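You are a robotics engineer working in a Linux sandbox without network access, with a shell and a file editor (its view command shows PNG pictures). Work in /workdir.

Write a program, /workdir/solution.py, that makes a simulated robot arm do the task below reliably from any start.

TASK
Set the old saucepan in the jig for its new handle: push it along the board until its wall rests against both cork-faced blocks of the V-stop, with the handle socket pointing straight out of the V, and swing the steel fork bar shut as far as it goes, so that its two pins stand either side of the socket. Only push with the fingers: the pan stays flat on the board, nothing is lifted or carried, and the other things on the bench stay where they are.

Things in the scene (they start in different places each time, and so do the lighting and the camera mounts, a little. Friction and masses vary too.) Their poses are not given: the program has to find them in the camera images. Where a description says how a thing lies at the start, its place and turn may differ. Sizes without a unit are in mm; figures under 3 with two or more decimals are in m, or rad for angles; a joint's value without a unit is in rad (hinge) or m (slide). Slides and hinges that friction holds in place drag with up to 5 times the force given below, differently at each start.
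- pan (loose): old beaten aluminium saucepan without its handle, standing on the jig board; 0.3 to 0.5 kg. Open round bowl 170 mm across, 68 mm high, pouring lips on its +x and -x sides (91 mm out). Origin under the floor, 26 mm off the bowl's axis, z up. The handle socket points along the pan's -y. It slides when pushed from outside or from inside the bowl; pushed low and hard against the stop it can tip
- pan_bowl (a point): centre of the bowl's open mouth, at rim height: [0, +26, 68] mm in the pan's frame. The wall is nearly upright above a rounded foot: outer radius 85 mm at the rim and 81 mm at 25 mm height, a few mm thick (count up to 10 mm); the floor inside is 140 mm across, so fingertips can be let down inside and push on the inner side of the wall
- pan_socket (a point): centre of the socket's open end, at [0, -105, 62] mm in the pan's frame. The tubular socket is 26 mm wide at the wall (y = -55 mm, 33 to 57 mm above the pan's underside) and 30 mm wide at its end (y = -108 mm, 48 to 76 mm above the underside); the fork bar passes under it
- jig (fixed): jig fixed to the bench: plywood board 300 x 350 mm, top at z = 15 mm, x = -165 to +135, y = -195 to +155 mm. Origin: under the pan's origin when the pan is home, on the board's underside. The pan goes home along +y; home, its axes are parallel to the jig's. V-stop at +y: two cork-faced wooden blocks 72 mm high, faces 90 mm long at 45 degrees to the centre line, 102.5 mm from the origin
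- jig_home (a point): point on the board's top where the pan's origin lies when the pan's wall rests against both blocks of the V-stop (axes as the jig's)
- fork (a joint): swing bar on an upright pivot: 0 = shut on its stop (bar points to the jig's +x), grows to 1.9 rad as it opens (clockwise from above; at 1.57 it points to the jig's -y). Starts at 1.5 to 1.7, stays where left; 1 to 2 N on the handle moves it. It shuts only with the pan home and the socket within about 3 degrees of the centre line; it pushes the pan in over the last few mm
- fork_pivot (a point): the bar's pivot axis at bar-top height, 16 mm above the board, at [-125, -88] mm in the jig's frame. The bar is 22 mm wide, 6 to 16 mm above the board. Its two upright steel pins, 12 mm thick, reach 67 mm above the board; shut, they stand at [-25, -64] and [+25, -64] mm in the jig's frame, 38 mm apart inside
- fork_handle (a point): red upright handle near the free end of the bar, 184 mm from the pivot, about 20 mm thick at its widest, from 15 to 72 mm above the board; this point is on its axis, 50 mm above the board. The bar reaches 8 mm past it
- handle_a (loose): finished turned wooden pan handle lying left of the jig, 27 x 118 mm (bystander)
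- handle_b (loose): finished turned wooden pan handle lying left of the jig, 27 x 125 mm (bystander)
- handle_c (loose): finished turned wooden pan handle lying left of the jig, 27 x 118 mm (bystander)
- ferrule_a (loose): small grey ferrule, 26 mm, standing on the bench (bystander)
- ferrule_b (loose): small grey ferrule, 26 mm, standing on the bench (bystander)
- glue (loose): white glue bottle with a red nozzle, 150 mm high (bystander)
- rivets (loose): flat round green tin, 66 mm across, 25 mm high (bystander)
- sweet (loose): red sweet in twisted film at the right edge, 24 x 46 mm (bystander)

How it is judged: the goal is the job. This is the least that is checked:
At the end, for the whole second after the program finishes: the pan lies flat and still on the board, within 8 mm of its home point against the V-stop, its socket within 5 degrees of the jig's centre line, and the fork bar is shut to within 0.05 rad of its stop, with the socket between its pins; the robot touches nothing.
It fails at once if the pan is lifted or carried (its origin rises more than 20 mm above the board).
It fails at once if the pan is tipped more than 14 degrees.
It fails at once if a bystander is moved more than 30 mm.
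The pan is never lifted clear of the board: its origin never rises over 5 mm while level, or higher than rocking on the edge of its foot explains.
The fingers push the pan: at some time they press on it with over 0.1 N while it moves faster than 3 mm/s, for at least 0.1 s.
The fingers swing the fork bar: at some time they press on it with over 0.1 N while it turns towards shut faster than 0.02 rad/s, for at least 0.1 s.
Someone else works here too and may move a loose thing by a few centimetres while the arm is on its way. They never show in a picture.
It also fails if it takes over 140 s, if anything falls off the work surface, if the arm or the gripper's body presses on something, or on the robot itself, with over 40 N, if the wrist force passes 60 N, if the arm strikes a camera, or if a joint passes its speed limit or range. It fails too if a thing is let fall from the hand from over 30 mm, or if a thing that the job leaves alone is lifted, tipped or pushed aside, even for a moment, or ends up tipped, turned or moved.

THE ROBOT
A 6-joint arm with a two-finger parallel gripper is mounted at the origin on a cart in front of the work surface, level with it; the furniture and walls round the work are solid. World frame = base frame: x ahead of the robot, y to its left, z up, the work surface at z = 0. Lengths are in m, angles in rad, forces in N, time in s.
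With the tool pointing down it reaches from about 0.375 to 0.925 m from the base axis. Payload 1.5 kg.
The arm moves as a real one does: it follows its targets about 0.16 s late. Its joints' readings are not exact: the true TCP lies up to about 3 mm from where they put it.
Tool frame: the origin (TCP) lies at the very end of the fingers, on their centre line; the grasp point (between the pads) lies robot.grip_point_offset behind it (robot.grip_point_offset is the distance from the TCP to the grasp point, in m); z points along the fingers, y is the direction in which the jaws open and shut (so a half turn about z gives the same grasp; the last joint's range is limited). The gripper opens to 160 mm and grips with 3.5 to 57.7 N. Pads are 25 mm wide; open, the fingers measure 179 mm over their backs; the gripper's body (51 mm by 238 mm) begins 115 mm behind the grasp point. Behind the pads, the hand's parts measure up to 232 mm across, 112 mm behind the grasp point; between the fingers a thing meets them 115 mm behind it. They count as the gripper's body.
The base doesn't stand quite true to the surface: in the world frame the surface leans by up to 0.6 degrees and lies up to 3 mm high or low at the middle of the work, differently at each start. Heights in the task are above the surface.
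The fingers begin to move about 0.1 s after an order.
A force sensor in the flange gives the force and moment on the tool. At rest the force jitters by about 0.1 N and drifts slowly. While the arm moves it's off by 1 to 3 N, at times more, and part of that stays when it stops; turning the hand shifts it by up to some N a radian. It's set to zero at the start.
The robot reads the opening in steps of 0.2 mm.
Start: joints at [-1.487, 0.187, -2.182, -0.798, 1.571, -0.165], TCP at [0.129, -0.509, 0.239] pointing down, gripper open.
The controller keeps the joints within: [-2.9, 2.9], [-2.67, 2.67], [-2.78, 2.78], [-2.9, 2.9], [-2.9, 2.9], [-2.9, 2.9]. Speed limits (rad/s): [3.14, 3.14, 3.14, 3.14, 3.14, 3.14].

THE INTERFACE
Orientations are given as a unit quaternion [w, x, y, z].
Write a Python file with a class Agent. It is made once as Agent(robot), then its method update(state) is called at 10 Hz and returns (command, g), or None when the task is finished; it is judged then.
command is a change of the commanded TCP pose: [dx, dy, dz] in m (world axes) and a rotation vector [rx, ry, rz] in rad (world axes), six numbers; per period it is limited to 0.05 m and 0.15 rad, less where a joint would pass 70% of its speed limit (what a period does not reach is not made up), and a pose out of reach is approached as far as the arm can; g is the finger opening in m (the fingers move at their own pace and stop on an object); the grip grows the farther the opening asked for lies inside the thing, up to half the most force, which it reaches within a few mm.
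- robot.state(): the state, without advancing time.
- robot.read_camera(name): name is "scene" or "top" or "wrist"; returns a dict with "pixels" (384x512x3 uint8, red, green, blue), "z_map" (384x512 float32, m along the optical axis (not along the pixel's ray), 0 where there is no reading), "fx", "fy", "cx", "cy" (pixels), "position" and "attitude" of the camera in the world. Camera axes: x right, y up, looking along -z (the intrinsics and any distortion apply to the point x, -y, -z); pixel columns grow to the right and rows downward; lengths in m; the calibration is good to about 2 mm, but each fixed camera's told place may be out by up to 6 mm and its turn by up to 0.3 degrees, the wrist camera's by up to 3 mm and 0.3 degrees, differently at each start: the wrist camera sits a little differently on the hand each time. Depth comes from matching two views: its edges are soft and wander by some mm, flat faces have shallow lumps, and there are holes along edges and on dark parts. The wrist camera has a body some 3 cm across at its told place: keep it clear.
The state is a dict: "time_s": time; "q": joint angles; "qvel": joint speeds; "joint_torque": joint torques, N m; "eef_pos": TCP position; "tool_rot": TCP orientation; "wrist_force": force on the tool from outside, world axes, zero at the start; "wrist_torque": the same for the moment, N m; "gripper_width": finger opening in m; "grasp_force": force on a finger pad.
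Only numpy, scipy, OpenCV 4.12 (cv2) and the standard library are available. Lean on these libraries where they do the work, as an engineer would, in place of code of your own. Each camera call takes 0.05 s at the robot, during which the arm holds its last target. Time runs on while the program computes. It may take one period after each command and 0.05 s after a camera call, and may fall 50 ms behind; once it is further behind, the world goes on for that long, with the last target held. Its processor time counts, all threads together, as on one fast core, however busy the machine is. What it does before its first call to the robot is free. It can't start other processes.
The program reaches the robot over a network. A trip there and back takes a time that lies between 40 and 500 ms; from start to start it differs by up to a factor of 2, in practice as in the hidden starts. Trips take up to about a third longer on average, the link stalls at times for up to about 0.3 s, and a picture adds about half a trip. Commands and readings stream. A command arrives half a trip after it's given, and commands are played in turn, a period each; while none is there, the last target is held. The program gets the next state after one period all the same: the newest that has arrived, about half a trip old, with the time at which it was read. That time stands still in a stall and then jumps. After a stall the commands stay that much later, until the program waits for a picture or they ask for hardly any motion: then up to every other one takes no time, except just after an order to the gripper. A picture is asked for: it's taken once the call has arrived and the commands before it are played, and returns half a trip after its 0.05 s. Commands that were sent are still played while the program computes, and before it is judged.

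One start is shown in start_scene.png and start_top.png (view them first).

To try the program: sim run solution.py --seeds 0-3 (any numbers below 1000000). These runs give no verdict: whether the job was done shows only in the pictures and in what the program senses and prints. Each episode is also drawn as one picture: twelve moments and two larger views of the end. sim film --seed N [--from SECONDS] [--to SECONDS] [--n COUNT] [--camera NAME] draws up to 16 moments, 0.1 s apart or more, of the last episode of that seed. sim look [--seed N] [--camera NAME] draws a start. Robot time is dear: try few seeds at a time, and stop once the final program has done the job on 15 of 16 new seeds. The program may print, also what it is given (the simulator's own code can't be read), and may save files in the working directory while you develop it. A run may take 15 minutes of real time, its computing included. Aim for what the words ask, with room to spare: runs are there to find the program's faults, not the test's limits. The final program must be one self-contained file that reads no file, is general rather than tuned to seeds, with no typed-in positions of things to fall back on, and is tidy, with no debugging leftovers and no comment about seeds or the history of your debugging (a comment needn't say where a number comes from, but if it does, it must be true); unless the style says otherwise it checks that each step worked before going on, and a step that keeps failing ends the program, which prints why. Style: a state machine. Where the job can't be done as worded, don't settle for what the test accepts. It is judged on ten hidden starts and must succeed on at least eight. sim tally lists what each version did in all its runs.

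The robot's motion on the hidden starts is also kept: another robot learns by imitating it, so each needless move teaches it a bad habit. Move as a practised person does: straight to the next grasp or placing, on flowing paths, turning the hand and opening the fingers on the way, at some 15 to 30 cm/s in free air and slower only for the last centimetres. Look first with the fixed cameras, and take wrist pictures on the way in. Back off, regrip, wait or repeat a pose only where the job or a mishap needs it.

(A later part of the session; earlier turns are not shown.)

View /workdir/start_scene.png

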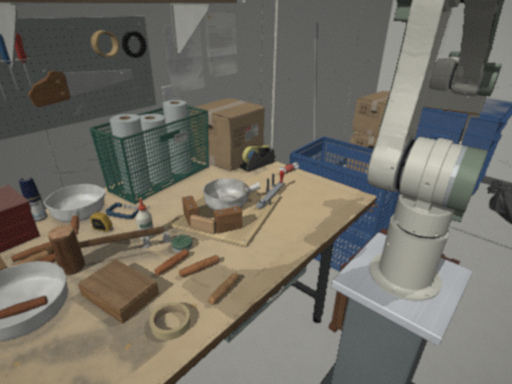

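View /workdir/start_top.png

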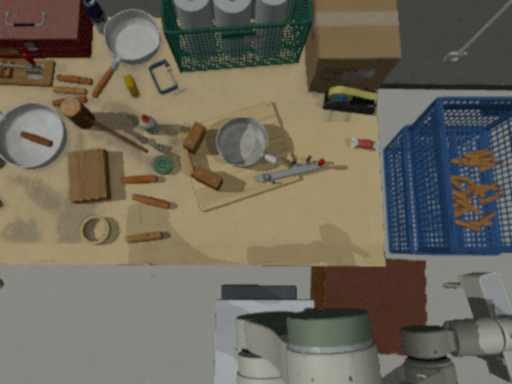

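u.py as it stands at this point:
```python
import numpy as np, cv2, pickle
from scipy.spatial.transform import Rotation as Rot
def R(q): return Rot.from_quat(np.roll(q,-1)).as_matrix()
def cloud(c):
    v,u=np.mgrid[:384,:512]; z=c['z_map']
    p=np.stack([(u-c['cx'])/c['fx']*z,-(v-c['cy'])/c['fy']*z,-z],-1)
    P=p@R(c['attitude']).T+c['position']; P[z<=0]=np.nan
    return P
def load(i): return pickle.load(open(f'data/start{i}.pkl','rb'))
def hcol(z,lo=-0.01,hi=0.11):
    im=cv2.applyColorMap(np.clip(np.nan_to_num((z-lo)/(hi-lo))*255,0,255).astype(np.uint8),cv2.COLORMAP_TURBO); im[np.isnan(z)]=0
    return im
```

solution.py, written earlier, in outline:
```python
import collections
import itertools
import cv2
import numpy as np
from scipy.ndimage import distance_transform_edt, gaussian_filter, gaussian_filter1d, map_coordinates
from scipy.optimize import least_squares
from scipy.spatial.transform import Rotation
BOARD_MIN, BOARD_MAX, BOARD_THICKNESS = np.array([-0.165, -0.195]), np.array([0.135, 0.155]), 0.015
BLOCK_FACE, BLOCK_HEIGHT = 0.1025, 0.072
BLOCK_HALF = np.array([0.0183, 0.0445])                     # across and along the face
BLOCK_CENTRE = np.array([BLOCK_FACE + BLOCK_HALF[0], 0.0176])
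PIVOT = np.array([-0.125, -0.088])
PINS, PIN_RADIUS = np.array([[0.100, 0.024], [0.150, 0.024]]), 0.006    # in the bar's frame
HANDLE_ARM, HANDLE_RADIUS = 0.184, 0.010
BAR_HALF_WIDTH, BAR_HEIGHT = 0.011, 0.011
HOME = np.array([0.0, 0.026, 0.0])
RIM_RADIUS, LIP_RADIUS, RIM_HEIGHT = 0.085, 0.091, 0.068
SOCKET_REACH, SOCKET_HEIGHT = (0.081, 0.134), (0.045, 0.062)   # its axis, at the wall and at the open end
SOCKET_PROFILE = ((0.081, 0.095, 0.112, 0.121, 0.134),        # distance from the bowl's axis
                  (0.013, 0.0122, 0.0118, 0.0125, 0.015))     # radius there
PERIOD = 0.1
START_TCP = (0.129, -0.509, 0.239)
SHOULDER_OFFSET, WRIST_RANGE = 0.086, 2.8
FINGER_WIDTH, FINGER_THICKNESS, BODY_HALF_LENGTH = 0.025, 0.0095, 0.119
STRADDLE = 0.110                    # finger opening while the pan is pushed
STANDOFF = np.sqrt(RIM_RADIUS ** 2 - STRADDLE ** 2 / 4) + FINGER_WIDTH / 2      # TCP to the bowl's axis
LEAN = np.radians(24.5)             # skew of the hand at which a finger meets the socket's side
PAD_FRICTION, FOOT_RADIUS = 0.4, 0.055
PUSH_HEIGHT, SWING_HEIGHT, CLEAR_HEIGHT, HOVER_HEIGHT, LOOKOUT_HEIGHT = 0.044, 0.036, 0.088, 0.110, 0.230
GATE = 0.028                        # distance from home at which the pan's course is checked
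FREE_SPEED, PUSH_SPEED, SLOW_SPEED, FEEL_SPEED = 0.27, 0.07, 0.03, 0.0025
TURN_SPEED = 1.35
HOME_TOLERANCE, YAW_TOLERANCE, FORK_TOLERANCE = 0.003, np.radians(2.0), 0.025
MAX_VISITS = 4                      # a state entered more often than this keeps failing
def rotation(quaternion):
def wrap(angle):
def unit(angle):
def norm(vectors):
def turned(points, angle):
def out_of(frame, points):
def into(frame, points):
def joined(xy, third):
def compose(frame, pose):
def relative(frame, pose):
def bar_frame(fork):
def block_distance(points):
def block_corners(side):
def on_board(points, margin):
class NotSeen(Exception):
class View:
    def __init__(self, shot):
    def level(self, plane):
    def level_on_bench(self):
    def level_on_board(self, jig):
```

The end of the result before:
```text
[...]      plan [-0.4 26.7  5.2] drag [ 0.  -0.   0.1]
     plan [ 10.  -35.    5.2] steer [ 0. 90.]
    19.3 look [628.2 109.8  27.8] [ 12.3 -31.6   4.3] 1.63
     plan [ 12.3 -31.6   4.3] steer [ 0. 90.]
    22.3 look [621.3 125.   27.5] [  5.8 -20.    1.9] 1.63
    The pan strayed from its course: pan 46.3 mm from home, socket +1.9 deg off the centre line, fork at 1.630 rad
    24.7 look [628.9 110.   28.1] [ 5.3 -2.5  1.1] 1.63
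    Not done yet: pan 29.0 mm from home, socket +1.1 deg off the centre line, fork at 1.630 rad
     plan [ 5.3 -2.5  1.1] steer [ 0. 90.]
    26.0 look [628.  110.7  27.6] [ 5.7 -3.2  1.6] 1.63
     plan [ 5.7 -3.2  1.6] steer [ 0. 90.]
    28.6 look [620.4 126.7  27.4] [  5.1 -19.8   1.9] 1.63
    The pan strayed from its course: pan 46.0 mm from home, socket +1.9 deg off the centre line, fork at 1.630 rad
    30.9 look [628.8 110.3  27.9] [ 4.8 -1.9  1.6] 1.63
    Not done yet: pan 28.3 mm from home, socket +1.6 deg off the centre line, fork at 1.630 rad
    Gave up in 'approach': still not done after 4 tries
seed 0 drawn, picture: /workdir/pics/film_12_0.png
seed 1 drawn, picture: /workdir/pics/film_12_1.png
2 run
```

```bash
cd /workdir; cat > show.py <<'E'
from solution import *
import pickle,sys
ims=[]
for a in sys.argv[1:]:
    i,ks=a.split(':'); log,pics,est,sh=pickle.load(open(f'data/r{i}.pkl','rb')); print(sh)
    for k in map(int,ks.split(',')):
        n,j,p,f=est[k]; _,c,t,tg=pics[n]; c=dict(c); c['position']=c['position']+np.r_[turned(sh*[1,-1,0],tg[3]),0]
        v=View(c); v.level_on_board(j); print(k,v.plane[:2],v.plane@[*j[:2],1]); P=compose(j,p)
        im=cv2.resize(c['pixels'][...,::-1],None,fx=2,fy=2)
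        for fr,e in((P,pan_edges(v,P,3)),(j,jig_edges(v,j,3))):
            for a,b in zip(e[:,3:5],v.project(fr,e[:,:3])):
                cv2.line(im,tuple(np.int32(b*2+1)),tuple(np.int32((b+(a-b)*5)*2+1)),(255,0,0)); cv2.circle(im,tuple(np.int32(b*2+1)),1,(0,255,0),-1)
        ims.append(im[:650])
if len(ims)%2: ims.append(ims[0]*0)
cv2.imwrite('pics/a.png',np.vstack([np.hstack(ims[i:i+2]) for i in range(0,len(ims),2)]))
E
cat > tr.py <<'E'
from solution import *
import pickle,sys
np.set_printoptions(suppress=True,linewidth=220,precision=1,floatmode='fixed')
log,pics,est,sh=pickle.load(open(f'data/r{sys.argv[1]}.pkl','rb')); j=est[0][1]
for st,t,o in log:
    if float(sys.argv[2])<=st['time_s']<=float(sys.argv[3]): print(f"{st['time_s']:.2f}",np.r_[into(j,t),t[2],(t[3]-j[2])*.0573]*1e3,np.r_[into(j,st['eef_pos']),st['eef_pos'][2]]*1e3,np.r_[turned(st['wrist_force'],-j[2]),st['wrist_force'][2]],f"{st['gripper_width']*1e3:.1f} {st['grasp_force']:.1f}")
E
python3 show.py 46103:0,1,2,-1 54234:1,-2; python3 tr.py 46103 3 13;python3 tr.py 46103 29 34.5
```

View /workdir/pics/a.png

```text
[5.72474433e-04 7.08505414e-05 0.00000000e+00]
0 [0.00867911 0.00982559] 0.019252363699613598
1 [-0.00411159  0.01958682] 0.019608723913679828
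2 [-0.00657486  0.02019685] 0.019239134378299463
-1 [-0.00735228  0.01308367] 0.01906761141012441
[0.00033866 0.00289452 0.        ]
1 [-0.00868975  0.0126689 ] 0.014716619352289968
-2 [-0.00446047  0.01332815] 0.014765013560257853
3.06 [ -51.0 -235.9  153.1   65.4] [-183.7 -317.9  177.4] [-10.7  -6.9   1.2] 110.0 0.0
3.18 [ -29.0 -222.3  148.9   72.8] [-156.3 -300.9  172.0] [-11.8  -9.4  -1.0] 110.0 0.0
3.28 [  -7.0 -208.7  144.7   80.1] [-134.3 -287.3  167.7] [-10.6 -10.1  -0.7] 110.0 0.0
3.39 [  15.1 -195.0  140.5   87.5] [-110.6 -272.5  163.0] [-12.4 -11.0   0.2] 110.0 0.0
3.49 [  37.1 -181.4  136.3   94.8] [ -88.3 -259.1  158.9] [-10.3 -10.3  -1.3] 110.0 0.0
3.58 [  59.1 -167.8  132.2  102.2] [ -69.8 -247.9  155.5] [ -9.6 -12.9  -0.6] 110.0 0.0
3.69 [  78.2 -155.9  128.5  108.5] [ -44.3 -231.9  150.3] [ -9.8 -14.3  -0.1] 110.0 0.0
3.80 [  90.7 -148.2  126.1  112.7] [ -20.6 -217.1  145.5] [ -7.8 -14.9   0.7] 110.0 0.0
3.88 [  95.9 -145.0  125.1  114.5] [  -4.1 -206.8  142.2] [ -6.4 -13.9   0.2] 110.0 0.0
3.98 [  96.7 -144.5  125.0  114.7] [  19.6 -192.0  137.3] [ -8.0 -14.4   1.1] 110.0 0.0
4.09 [  96.0 -144.1  123.6  114.8] [  43.3 -177.2  132.5] [ -5.4 -15.9   0.1] 110.0 0.0
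4.75 [  94.1 -143.0  119.2  115.2] [  96.0 -144.4  123.2] [ -3.6 -16.1  -0.2] 110.0 0.0
4.83 [  91.7 -141.7  112.0  115.6] [  96.3 -144.6  123.8] [ -3.4 -15.7  -0.8] 110.0 0.0
4.95 [  90.0 -140.7  103.5  116.0] [  96.6 -144.7  124.2] [ -3.2 -15.5  -0.8] 110.0 0.0
5.05 [  89.5 -140.4   95.3  116.1] [  96.7 -144.5  124.3] [ -3.5 -15.7  -0.5] 110.0 0.0
5.15 [  89.5 -140.4   87.2  116.1] [  97.1 -144.5  124.5] [ -4.2 -16.0  -0.8] 110.0 0.0
5.25 [  89.5 -140.4   79.2  116.1] [  96.9 -144.1  122.8] [ -3.3 -17.4   0.8] 110.0 0.0
5.32 [  89.5 -140.4   71.9  116.1] [  95.0 -143.0  118.5] [ -2.5 -15.9  -1.1] 110.0 0.0
5.44 [  89.5 -140.4   66.5  116.1] [  91.4 -141.2  107.8] [ -3.4 -15.9   0.5] 110.0 0.0
5.55 [  89.5 -140.4   63.8  116.1] [  89.9 -140.4   98.4] [ -2.8 -15.0   1.1] 110.0 0.0
5.64 [  89.5 -140.4   63.1  116.1] [  89.8 -140.3   91.1] [ -3.5 -15.6  -0.2] 110.0 0.0
5.73 [  89.1 -140.2   63.1  115.9] [  90.0 -140.4   83.9] [ -2.2 -16.3   1.5] 110.0 0.0
5.83 [  87.9 -139.4   63.1  115.4] [  89.9 -140.4   76.8] [ -2.7 -16.2  -0.1] 110.0 0.0
5.94 [  85.9 -138.0   63.1  114.5] [  89.6 -140.3   69.0] [ -2.1 -16.0  -0.5] 110.0 0.0
6.05 [  83.4 -136.5   63.0  113.4] [  89.5 -140.2   64.6] [ -3.0 -15.5  -0.3] 110.0 0.0
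6.15 [  80.0 -135.0   63.0  112.1] [  89.7 -140.3   63.2] [ -2.5 -15.5  -0.6] 110.0 0.0
6.25 [  75.1 -133.6   63.0  110.5] [  89.9 -140.3   63.2] [ -2.8 -15.8  -0.3] 110.0 0.0
6.35 [  69.0 -132.3   62.9  108.6] [  88.9 -139.7   62.7] [ -2.5 -15.7   0.5] 110.0 0.0
6.45 [  62.4 -131.0   62.9  106.5] [  86.8 -138.4   62.0] [ -3.0 -15.4  -0.4] 110.0 0.0
6.55 [  55.8 -129.5   62.8  104.4] [  84.8 -137.0   62.3] [ -3.8 -16.2  -0.5] 110.0 0.0
6.64 [  49.3 -127.9   62.8  102.2] [  82.4 -135.8   62.5] [ -2.8 -15.9   0.0] 110.0 0.0
6.75 [  42.8 -126.1   62.7  100.1] [  78.5 -134.3   62.9] [ -2.2 -15.8  -0.0] 110.0 0.4
6.86 [  36.3 -124.1   62.6   97.8] [  72.8 -132.5   62.9] [ -2.3 -16.5   0.6] 110.0 0.6
6.94 [  30.0 -122.0   62.6   95.5] [  67.7 -131.0   62.9] [ -3.1 -16.2   0.3] 110.0 0.6
7.05 [  23.7 -119.7   62.5   93.2] [  61.5 -129.8   62.9] [ -3.2 -16.9   0.5] 110.0 0.5
7.14 [  17.5 -117.2   62.5   90.8] [  55.7 -128.5   62.9] [ -3.4 -15.6   0.9] 110.0 0.6
7.24 [  11.5 -114.4   62.5   88.3] [  49.3 -126.9   62.9] [ -2.9 -15.9  -1.4] 110.0 0.5
7.35 [   5.5 -111.4   62.4   85.8] [  42.4 -125.0   63.0] [ -3.2 -16.3   0.5] 110.0 0.5
7.46 [  -0.2 -108.1   62.4   83.3] [  35.5 -122.9   63.0] [ -4.4 -15.1  -0.1] 110.0 0.5
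7.54 [  -5.7 -104.4   62.3   80.7] [  30.2 -121.1   63.0] [ -4.4 -15.0  -0.8] 110.0 0.5
7.64 [ -11.0 -100.5   62.3   78.1] [  24.0 -118.8   63.0] [ -5.0 -16.0  -0.6] 110.0 0.5
7.75 [-16.1 -96.2  62.3  75.5] [  17.4 -116.3   63.0] [ -5.9 -15.6  -0.1] 110.0 0.5
7.85 [-20.7 -91.5  62.3  72.9] [  11.3 -113.9   63.0] [ -5.0 -15.5  -0.0] 110.0 0.5
7.96 [-25.0 -86.5  62.3  70.4] [   5.0 -111.1   63.0] [ -6.8 -15.5  -0.4] 110.0 0.5
8.05 [-28.6 -81.0  62.3  68.2] [  -0.2 -108.1   63.0] [ -6.5 -14.7  -1.1] 110.0 0.5
8.15 [-31.1 -76.3  62.3  66.6] [  -5.7 -104.5   63.1] [ -7.9 -15.8  -0.5] 110.0 0.5
8.25 [-32.3 -73.4  62.3  65.7] [ -10.8 -100.5   63.1] [ -7.5 -16.0  -0.2] 110.0 0.5
8.34 [-32.6 -72.5  62.3  65.5] [-15.3 -96.6  63.1] [ -8.3 -15.6   0.8] 110.0 0.5
8.40 [-32.6 -72.0  62.3  65.5] [-18.0 -93.9  63.1] [ -8.3 -15.0   0.4] 110.0 0.6
9.07 [-32.7 -70.5  62.3  65.4] [-31.3 -73.3  62.9] [ -9.6 -15.4   1.6] 110.0 1.0
9.15 [-32.7 -68.0  62.3  65.3] [-31.4 -73.2  62.9] [ -9.3 -15.3   1.7] 110.0 1.0
9.27 [-32.8 -65.0  62.4  65.2] [-31.4 -73.1  62.8] [ -8.8 -15.4   2.9] 110.0 1.2
9.37 [-32.8 -62.0  62.4  65.0] [-31.5 -72.9  62.6] [ -8.3 -15.5   2.6] 110.0 1.3
9.44 [-32.9 -59.0  62.4  64.9] [-31.7 -72.5  62.4] [ -9.2 -15.2   3.2] 110.0 1.3
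9.57 [-32.9 -56.0  62.4  64.8] [-32.1 -70.8  62.0] [ -8.9 -15.5   2.7] 110.0 1.3
9.63 [-33.0 -53.0  62.4  64.7] [-32.3 -69.5  61.9] [ -8.6 -15.7   2.7] 110.0 1.3
9.77 [-33.0 -50.0  62.5  64.6] [-32.6 -65.8  61.7] [ -9.8 -15.1   3.1] 110.0 1.3
9.86 [-33.0 -47.0  62.5  64.5] [-32.7 -63.2  61.6] [ -9.9 -15.3   3.1] 110.0 1.4
9.96 [-33.0 -44.1  62.5  64.4] [-32.8 -60.2  61.5] [ -9.9 -15.9   2.9] 110.0 1.4
10.06 [-33.0 -41.8  62.5  64.4] [-32.9 -57.3  61.4] [ -8.6 -14.2   3.1] 110.0 1.4
10.17 [-33.0 -40.5  62.5  64.4] [-33.0 -54.2  61.4] [ -9.3 -14.5   2.1] 110.0 1.3
10.24 [-33.0 -40.1  62.5  64.4] [-33.0 -51.8  61.5] [ -9.7 -14.4   2.3] 110.0 1.3
10.37 [-33.0 -39.9  62.5  64.4] [-33.1 -48.3  61.6] [ -9.8 -15.2   1.4] 110.0 1.2
10.47 [-33.0 -39.6  62.5  64.4] [-33.1 -45.1  61.6] [ -8.8 -14.2   1.0] 110.0 1.2
10.54 [-33.0 -39.4  62.5  64.4] [-33.1 -43.6  61.7] [ -8.7 -15.7   0.1] 110.0 1.7
10.67 [-33.0 -39.1  62.5  64.4] [-32.8 -42.8  62.0] [ -6.8 -19.1  -1.0] 110.0 3.0
10.77 [-33.0 -38.9  62.5  64.4] [-32.5 -42.3  62.3] [ -7.3 -19.2  -1.0] 110.0 3.3
10.85 [-33.0 -39.1  62.5  64.4] [-32.5 -42.3  62.3] [ -7.3 -19.7  -1.2] 110.0 3.4
10.97 [-33.0 -39.5  62.5  64.4] [-32.3 -42.1  62.4] [ -6.7 -19.5  -1.6] 110.0 3.5
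11.07 [-33.0 -39.9  62.5  64.4] [-32.3 -42.0  62.4] [ -7.0 -20.0  -2.0] 110.0 3.6
11.17 [-33.0 -40.1  62.5  64.4] [-32.3 -42.0  62.5] [ -7.4 -20.5  -1.9] 110.0 3.7
11.26 [-33.0 -40.1  65.0  64.4] [-32.1 -41.8  62.6] [ -7.0 -20.8  -1.9] 110.0 3.8
11.80 [-33.0 -40.1  72.5  64.4] [-33.2 -38.8  61.7] [ -8.8 -12.7  -0.3] 124.0 0.0
11.94 [-33.0 -40.2  85.2  64.4] [-32.9 -39.4  62.0] [ -8.5 -12.5  -0.4] 124.0 0.0
12.05 [-34.9 -43.3 100.4  63.4] [-32.7 -39.7  62.0] [ -9.2 -12.8  -0.8] 124.0 0.0
12.15 [-40.8 -52.8 114.2  60.3] [-32.9 -39.8  62.1] [ -8.5 -13.0  -1.0] 124.0 0.0
12.24 [-51.1 -69.6 124.5  54.9] [-32.9 -39.9  63.5] [ -9.1 -12.2  -0.4] 124.0 0.0
12.32 [-64.1 -90.9 130.4  48.1] [-33.6 -39.9  66.2] [ -9.8 -11.8  -1.1] 124.0 0.0
12.46 [ -77.8 -113.1  133.2   40.9] [-33.6 -39.9  78.3] [ -9.9 -11.7  -0.5] 124.0 0.0
12.54 [ -91.5 -135.4  134.4   33.7] [-33.8 -41.3  90.0] [ -9.3 -11.6   0.1] 114.5 0.0
12.62 [-105.2 -157.8  134.3   26.5] [-34.7 -45.3 102.3] [ -9.1 -11.2  -0.5] 98.8 0.0
12.74 [-118.9 -180.1  133.2   19.3] [-41.6 -58.0 117.7] [ -9.5 -11.4   1.0] 75.3 0.0
12.85 [-132.6 -202.4  130.7   12.2] [-53.1 -77.2 127.8] [-11.0 -10.4   0.7] 53.2 0.0
12.93 [-146.0 -224.3  126.1    5.1] [-62.8 -92.9 131.9] [ -9.8 -11.3  -0.5] 38.2 0.0
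29.12 [  32.1 -186.3   51.9   64.0] [ -31.1 -245.2   50.0] [-11.5 -11.5   0.5] 0.4 1.4
29.19 [  34.6 -182.2   52.0   65.5] [ -22.0 -239.5   50.1] [-12.7 -13.8  -0.1] 0.4 1.5
29.32 [  37.1 -178.0   52.0   67.0] [  -7.6 -228.8   50.1] [-12.8 -13.8   0.1] 0.4 1.5
29.43 [  39.5 -173.8   52.1   68.5] [   4.0 -218.5   50.2] [-11.3 -14.5  -0.2] 0.4 1.5
29.47 [  41.7 -169.5   52.2   70.0] [   8.1 -214.4   50.2] [-10.5 -13.8  -1.3] 0.4 1.5
29.59 [  43.9 -165.2   52.2   71.5] [  18.5 -202.7   50.2] [-11.7 -13.8  -1.5] 0.4 1.4
29.71 [  45.9 -160.8   52.3   73.0] [  25.0 -194.2   50.3] [-10.6 -14.2  -1.5] 0.4 1.2
29.82 [  47.8 -156.4   52.4   74.5] [  29.0 -188.4   50.3] [-11.5 -13.1  -0.8] 0.4 1.1
29.89 [  49.6 -151.9   52.5   75.9] [  31.3 -185.0   50.3] [-11.8 -13.7  -2.0] 0.4 1.1
30.01 [  51.2 -147.4   52.5   77.4] [  34.8 -180.2   50.7] [-10.8 -14.8  -2.2] 0.4 1.1
30.08 [  52.8 -142.8   52.6   78.9] [  37.1 -177.1   51.0] [-10.8 -15.1  -1.5] 0.4 1.1
30.15 [  54.2 -138.2   52.7   80.4] [  38.9 -174.3   51.2] [-11.7 -15.2  -1.3] 0.4 1.1
30.15 [  55.5 -133.6   52.8   81.9] [  38.9 -174.3   51.2] [-11.7 -15.2  -1.3] 0.4 1.1
30.40 [  56.7 -128.9   52.8   83.4] [  44.6 -163.3   51.5] [-10.2 -15.9  -1.7] 0.4 1.2
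30.52 [  57.8 -124.2   52.9   84.9] [  47.0 -158.2   51.7] [-10.8 -16.4  -1.7] 0.4 1.2
30.61 [  58.8 -119.5   53.0   86.4] [  48.6 -154.0   51.7] [-10.2 -16.3  -2.6] 0.4 1.2
30.72 [  59.5 -115.6   53.1   87.6] [  50.6 -149.2   51.9] [-11.4 -15.4  -2.7] 0.4 1.3
30.80 [  59.9 -113.3   53.1   88.3] [  52.0 -145.4   51.9] [-10.4 -16.1  -2.5] 0.4 1.3
30.88 [  60.0 -112.6   53.1   88.6] [  53.2 -141.6   52.0] [-10.7 -16.7  -2.4] 0.4 1.3
31.00 [  60.0 -112.3   53.1   88.6] [  54.9 -136.2   52.1] [ -9.8 -16.6  -1.8] 0.4 1.4
31.12 [  60.0 -112.1   53.1   88.7] [  56.3 -130.8   52.2] [ -9.7 -17.4  -2.6] 0.4 1.4
31.23 [  60.1 -111.8   53.1   88.8] [  57.5 -125.7   52.2] [ -8.8 -17.2  -2.2] 0.4 1.4
31.27 [  60.1 -111.5   53.1   88.9] [  57.9 -123.8   52.2] [ -9.3 -16.5  -3.0] 0.4 1.4
31.38 [  60.1 -111.3   53.1   89.0] [  59.0 -118.6   52.2] [-10.2 -16.5  -1.5] 0.4 1.4
31.51 [  60.2 -111.0   53.1   89.0] [  59.9 -114.6   52.3] [-10.8 -16.4   0.0] 0.4 1.5
31.61 [  60.2 -110.8   53.1   89.1] [  60.2 -113.1   52.3] [-10.1 -17.0  -0.8] 0.4 1.4
31.72 [  60.2 -110.5   53.1   89.2] [  60.3 -112.5   52.4] [ -9.4 -16.9  -1.9] 0.4 1.4
31.77 [  60.3 -110.3   53.1   89.3] [  60.5 -112.4   52.5] [ -8.9 -16.8  -2.1] 0.4 1.4
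31.82 [  60.3 -110.0   53.1   89.3] [  60.6 -112.3   52.6] [ -8.5 -17.4  -1.9] 0.4 1.4
32.01 [  60.3 -109.8   53.2   89.4] [  60.7 -111.7   52.8] [ -8.2 -17.1  -2.3] 0.4 1.3
32.08 [  60.3 -109.5   53.2   89.5] [  60.8 -111.4   52.8] [ -7.5 -17.3  -2.9] 0.4 1.3
32.21 [  60.4 -109.3   53.2   89.6] [  60.8 -111.0   52.8] [ -7.2 -17.5  -2.9] 0.4 1.3
32.32 [  60.4 -109.0   53.2   89.7] [  60.8 -110.7   52.8] [ -6.9 -17.5  -3.1] 0.4 1.2
32.42 [  60.4 -108.8   53.2   89.7] [  60.8 -110.4   52.8] [ -6.8 -17.1  -2.8] 0.4 1.2
32.52 [  60.5 -108.5   53.2   89.8] [  60.9 -110.2   52.8] [ -6.6 -17.3  -3.3] 0.4 1.2
32.62 [  60.5 -108.3   53.2   89.9] [  60.9 -110.0   52.9] [ -6.4 -18.1  -3.2] 0.4 1.3
32.73 [  60.5 -108.0   53.2   90.0] [  60.9 -110.0   52.9] [ -5.8 -18.5  -2.7] 0.4 1.5
32.80 [  60.6 -107.8   53.2   90.0] [  60.9 -110.0   52.9] [ -5.6 -19.0  -3.4] 0.4 1.7
32.89 [  60.6 -107.5   53.2   90.1] [  60.9 -110.0   52.9] [ -5.6 -19.6  -3.2] 0.4 1.9
33.02 [  60.6 -107.3   53.2   90.2] [  60.9 -110.0   52.9] [ -5.2 -20.3  -3.9] 0.4 2.4
33.11 [  60.7 -107.0   53.2   90.3] [  60.9 -110.0   52.9] [ -4.8 -20.7  -3.8] 0.4 2.6
33.18 [  60.7 -106.8   53.2   90.4] [  60.9 -110.0   52.9] [ -4.1 -20.9  -4.0] 0.4 2.7
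33.31 [  60.7 -106.5   53.2   90.4] [  60.9 -110.0   53.0] [ -3.7 -21.4  -4.8] 0.4 3.0
33.41 [  60.7 -106.3   53.2   90.5] [  60.9 -110.0   53.0] [ -3.3 -22.0  -5.1] 0.4 3.2
33.52 [  60.7 -106.7   53.2   90.4] [  60.9 -109.9   53.0] [ -3.4 -22.4  -5.6] 0.4 3.4
33.59 [  60.5 -108.2   53.2   89.9] [  60.9 -109.9   53.0] [ -3.0 -22.5  -5.6] 0.4 3.5
33.70 [  60.1 -110.6   53.1   89.2] [  60.9 -109.9   53.0] [ -2.7 -23.1  -5.9] 0.4 3.7
33.79 [  59.7 -113.4   53.2   88.3] [  60.9 -109.9   53.0] [ -3.0 -23.6  -6.1] 0.4 3.9
33.90 [  59.4 -115.8   56.6   87.5] [  61.0 -109.9   53.0] [ -2.6 -24.3  -6.3] 0.4 4.1
34.02 [  59.2 -117.2   66.7   87.1] [  61.0 -109.9   53.1] [ -2.9 -24.4  -6.7] 0.4 4.3
34.11 [  59.2 -117.7   83.4   87.0] [  61.0 -109.9   53.1] [ -2.7 -24.6  -7.0] 0.4 4.5
34.20 [  59.2 -117.7  103.4   87.0] [  61.0 -109.9   53.1] [ -2.4 -24.7  -7.2] 0.4 4.4
34.29 [  59.2 -117.7  123.4   87.0] [  60.9 -109.9   53.1] [ -2.7 -24.6  -6.8] 0.4 4.4
34.42 [  59.2 -117.7  142.3   87.0] [  60.9 -110.0   53.0] [ -4.7 -21.1  -4.2] 0.4 2.5
```

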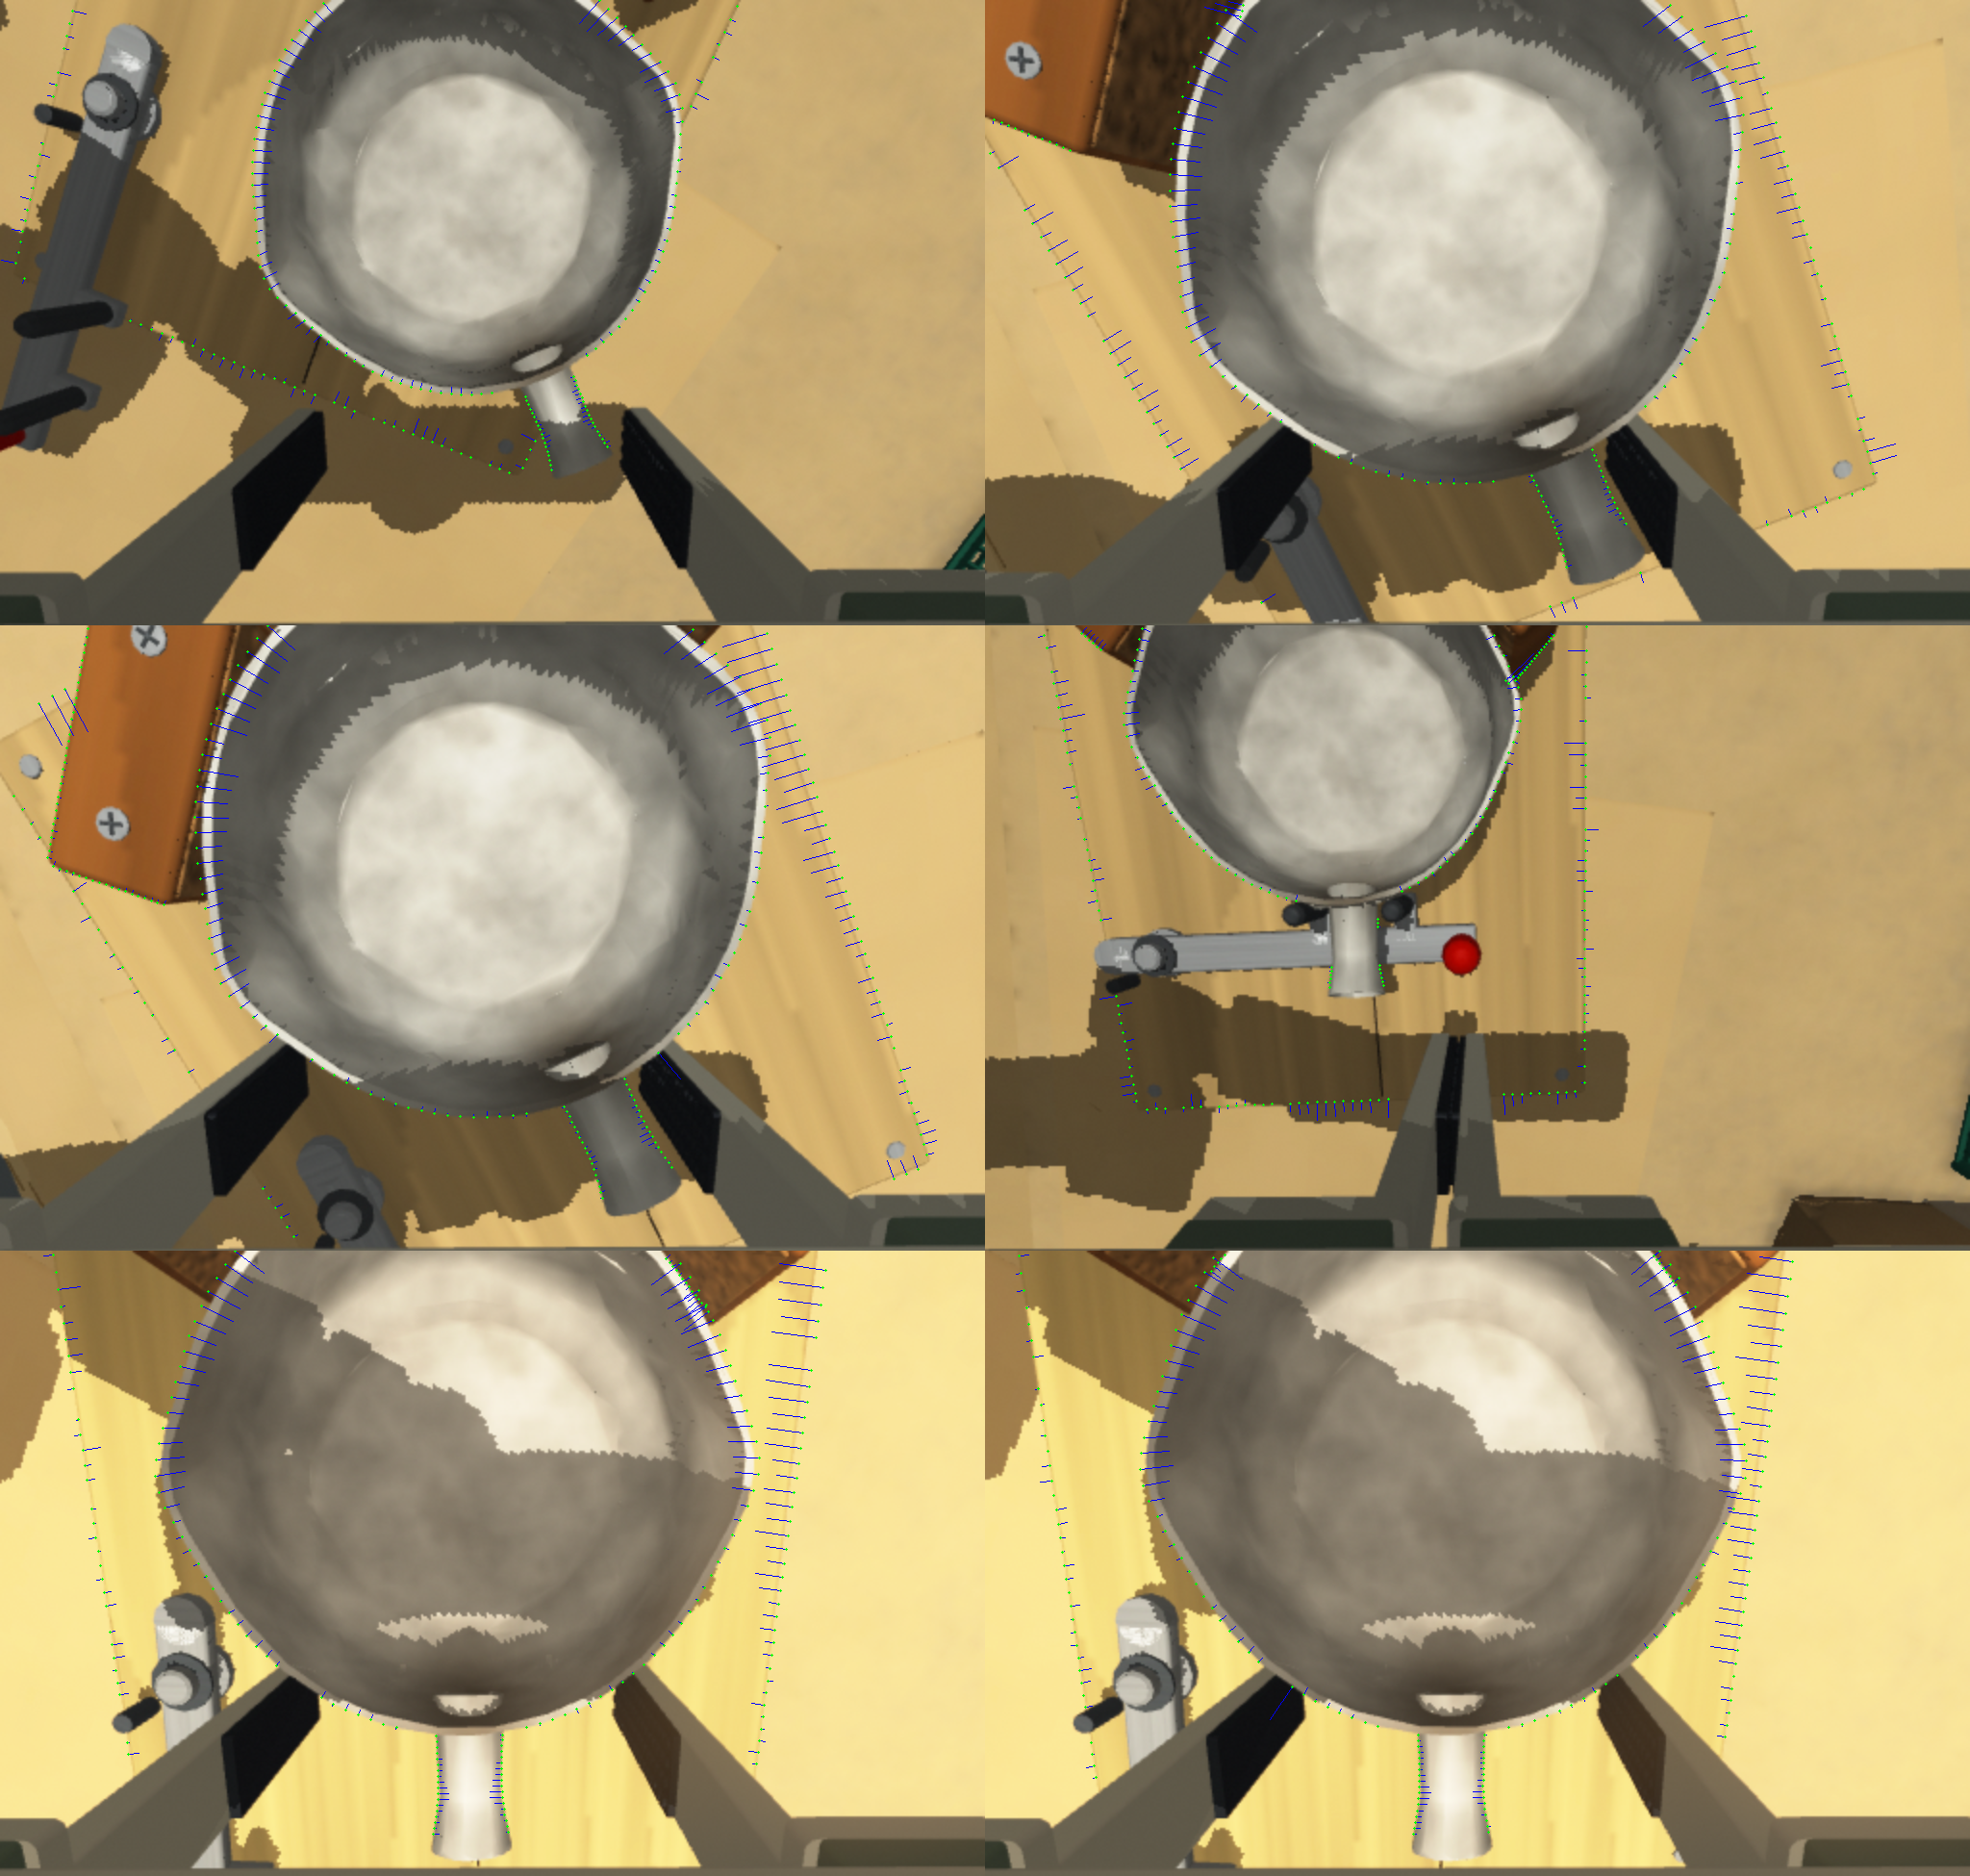

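```bash
cd /workdir; cat > v8.py <<'E'
from solution import *
import pickle,sys
from u import hcol
np.set_printoptions(suppress=True,linewidth=220,precision=2)
ims=[]
for i,ks in((46103,(0,1,2,3)),(54234,(0,1,2,3))):
    log,pics,est,sh=pickle.load(open(f'data/r{i}.pkl','rb'))
    for k in ks:
        n,j,p,f=est[k]; _,c,t,tg=pics[n]; c=dict(c); c['position']=c['position']+np.r_[turned(sh*[1,-1,0],tg[3]),0]
        v=View(c); v.level_on_board(j); P=compose(j,p); a=v.plane.copy()
        C=v.cloud.copy(); v.cloud[norm(into(P,C))<.1]=np.nan; v.level_on_board(j); v.cloud=C; v.level(v.plane)
        ims.append(hcol(np.where(v.height<-.008,v.height+.015,v.height),-.004,.004))
        P,e=v.align(P,pan_edges,(5,3)); e=pan_edges(v,P,4); pl=v.plane.copy()
        def res(x):
            v.plane=pl+[0,0,x[3]]; return v.misfit(x[:3],e)
        r=least_squares(res,np.r_[P,0],loss='cauchy',f_scale=.5,x_scale=[1,1,10,1])
        print(i,k,a[:2]*1e3,round(a@[*j[:2],1]*1e3,2),pl[:2]*1e3,round(pl@[*j[:2],1]*1e3,2),'dz',round(r.x[3]*1e3,2),np.median(abs(r.fun)).round(2),(r.x[:3]-P)*[1e3,1e3,57])
cv2.imwrite('pics/a.png',np.vstack([np.hstack(ims[i:i+4]) for i in range(0,len(ims),4)]))
for f in (622,672):
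  log,pics,_,top,*_=pickle.load(open(f'data/survey{f}.pkl','rb'))
  v=View(top); v.level_on_bench(); j0=find_jig(v,Grid(v))
  for k in (1,3,5,7,9):
    v=View(pics[k][0]); C=v.cloud.copy(); v.cloud[v.greyness>.7]=np.nan; v.level_on_board(j0); v.cloud=C; v.level(v.plane); j=refine_jig(v,j0)
    n,l,st,ce=cv2.connectedComponentsWithStats(np.uint8(v.greyness>.68)); o=[]
    for s,c in zip(st,ce):
        if 15<s[4]<200 and abs(s[2]-s[3])<3 and s[4]>.6*s[2]*s[3]:
            h=v.height[int(c[1]),int(c[0])]
            if not(-.004<h<.004 or .068<h<.076): continue
            h=.001 if h<.03 else .0725
            x=least_squares(lambda x:v.project(j,np.r_[x,h][None])[0]-c,[0,0]).x; o.append(np.r_[x*1e3,(s[4]/np.pi)**.5*(v.origin[2]-.015-h)/.29].round(1))
    print(*sorted(o,key=lambda a:a[1]))
E
python3 v8.py
```

View /workdir/pics/a.png

```text
46103 0 [8.68 9.83] 19.25 [-4.42  3.36] 17.53 dz -0.18 0.3 [-0.   -0.01  0.  ]
46103 1 [-4.11 19.59] 19.61 [-6.32  5.77] 17.56 dz 0.04 0.3 [ 0.02  0.01 -0.01]
46103 2 [-6.57 20.2 ] 19.24 [-5.86  5.9 ] 17.56 dz 0.07 0.3 [-0.    0.03  0.  ]
46103 3 [-4.85 10.18] 18.89 [-6.48  3.24] 18.1 dz 0.94 0.22 [ 0.05 -0.11 -0.01]
54234 0 [-8.3 -5.4] 12.87 [-10.42  -3.86] 12.31 dz -0.04 0.24 [ 0.01  0.   -0.  ]
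54234 1 [-8.69 12.67] 14.72 [-10.65  -2.65] 12.51 dz -0.18 0.36 [-0.03 -0.03  0.02]
54234 2 [-11.53   8.59] 14.14 [-11.16  -3.22] 12.61 dz 0.58 0.32 [-0.01  0.08 -0.01]
54234 3 [-10.08   9.89] 14.35 [-10.07  -2.28] 12.8 dz 0.35 0.36 [ 0.02  0.11 -0.02]
[-149.7 -181.8    4.9] [ 119.8 -181.6    4.7] [-92.9  80.4   3.9] [92.6 80.9  3.8] [-55.9 117.3   3.9] [ 55.8 117.4   3.8] [-150.1  137.8    3.7]
[ 119.8 -181.6    4.6] [-93.   80.4   4.1] [92.7 80.8  4.9] [ 55.7 117.6   4.7] [-149.9  138.     3.8]
[-150.3 -181.     3.8] [-92.7  80.6   4.8] [92.8 80.8  4.8] [ 55.8 117.5   4.9] [-55.7 117.5   5. ] [-149.9  138.5    4.8]
[92.5 80.   3.9] [-92.9  80.3   4.6] [ 55.9 116.9   4.3] [-56.  116.9   4.7] [-149.5  138.5    4.6]
[ 120.1 -181.     3.8]
[ 119.7 -181.1    4.8] [-149.6 -181.     4.8] [-92.4  80.2   3.9] [92.5 80.5  4. ] [-55.6 116.9   3.8] [ 55.6 117.1   3.8] [-149.6  137.8    3.8]
[-149.5 -180.7    3.7] [ 119.7 -180.6    4.8] [-92.7  80.3   4.1] [92.5 80.7  4.8] [ 55.6 117.5   4.6] [-149.7  138.1    3.7]
[ 119.1 -180.8    3.9] [92.5 80.6  5. ] [-92.6  80.7   4.9] [ 55.9 117.4   5.2] [-149.7  138.6    4.9]
[92.4 80.3  4.7] [-92.5  80.6   4.6] [-55.6 117.1   4.9] [ 55.8 117.1   4.9] [-149.2  138.5    4.7]
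[ 119.  -181.1    3.9] [-149.9 -180.4    4.1]
```

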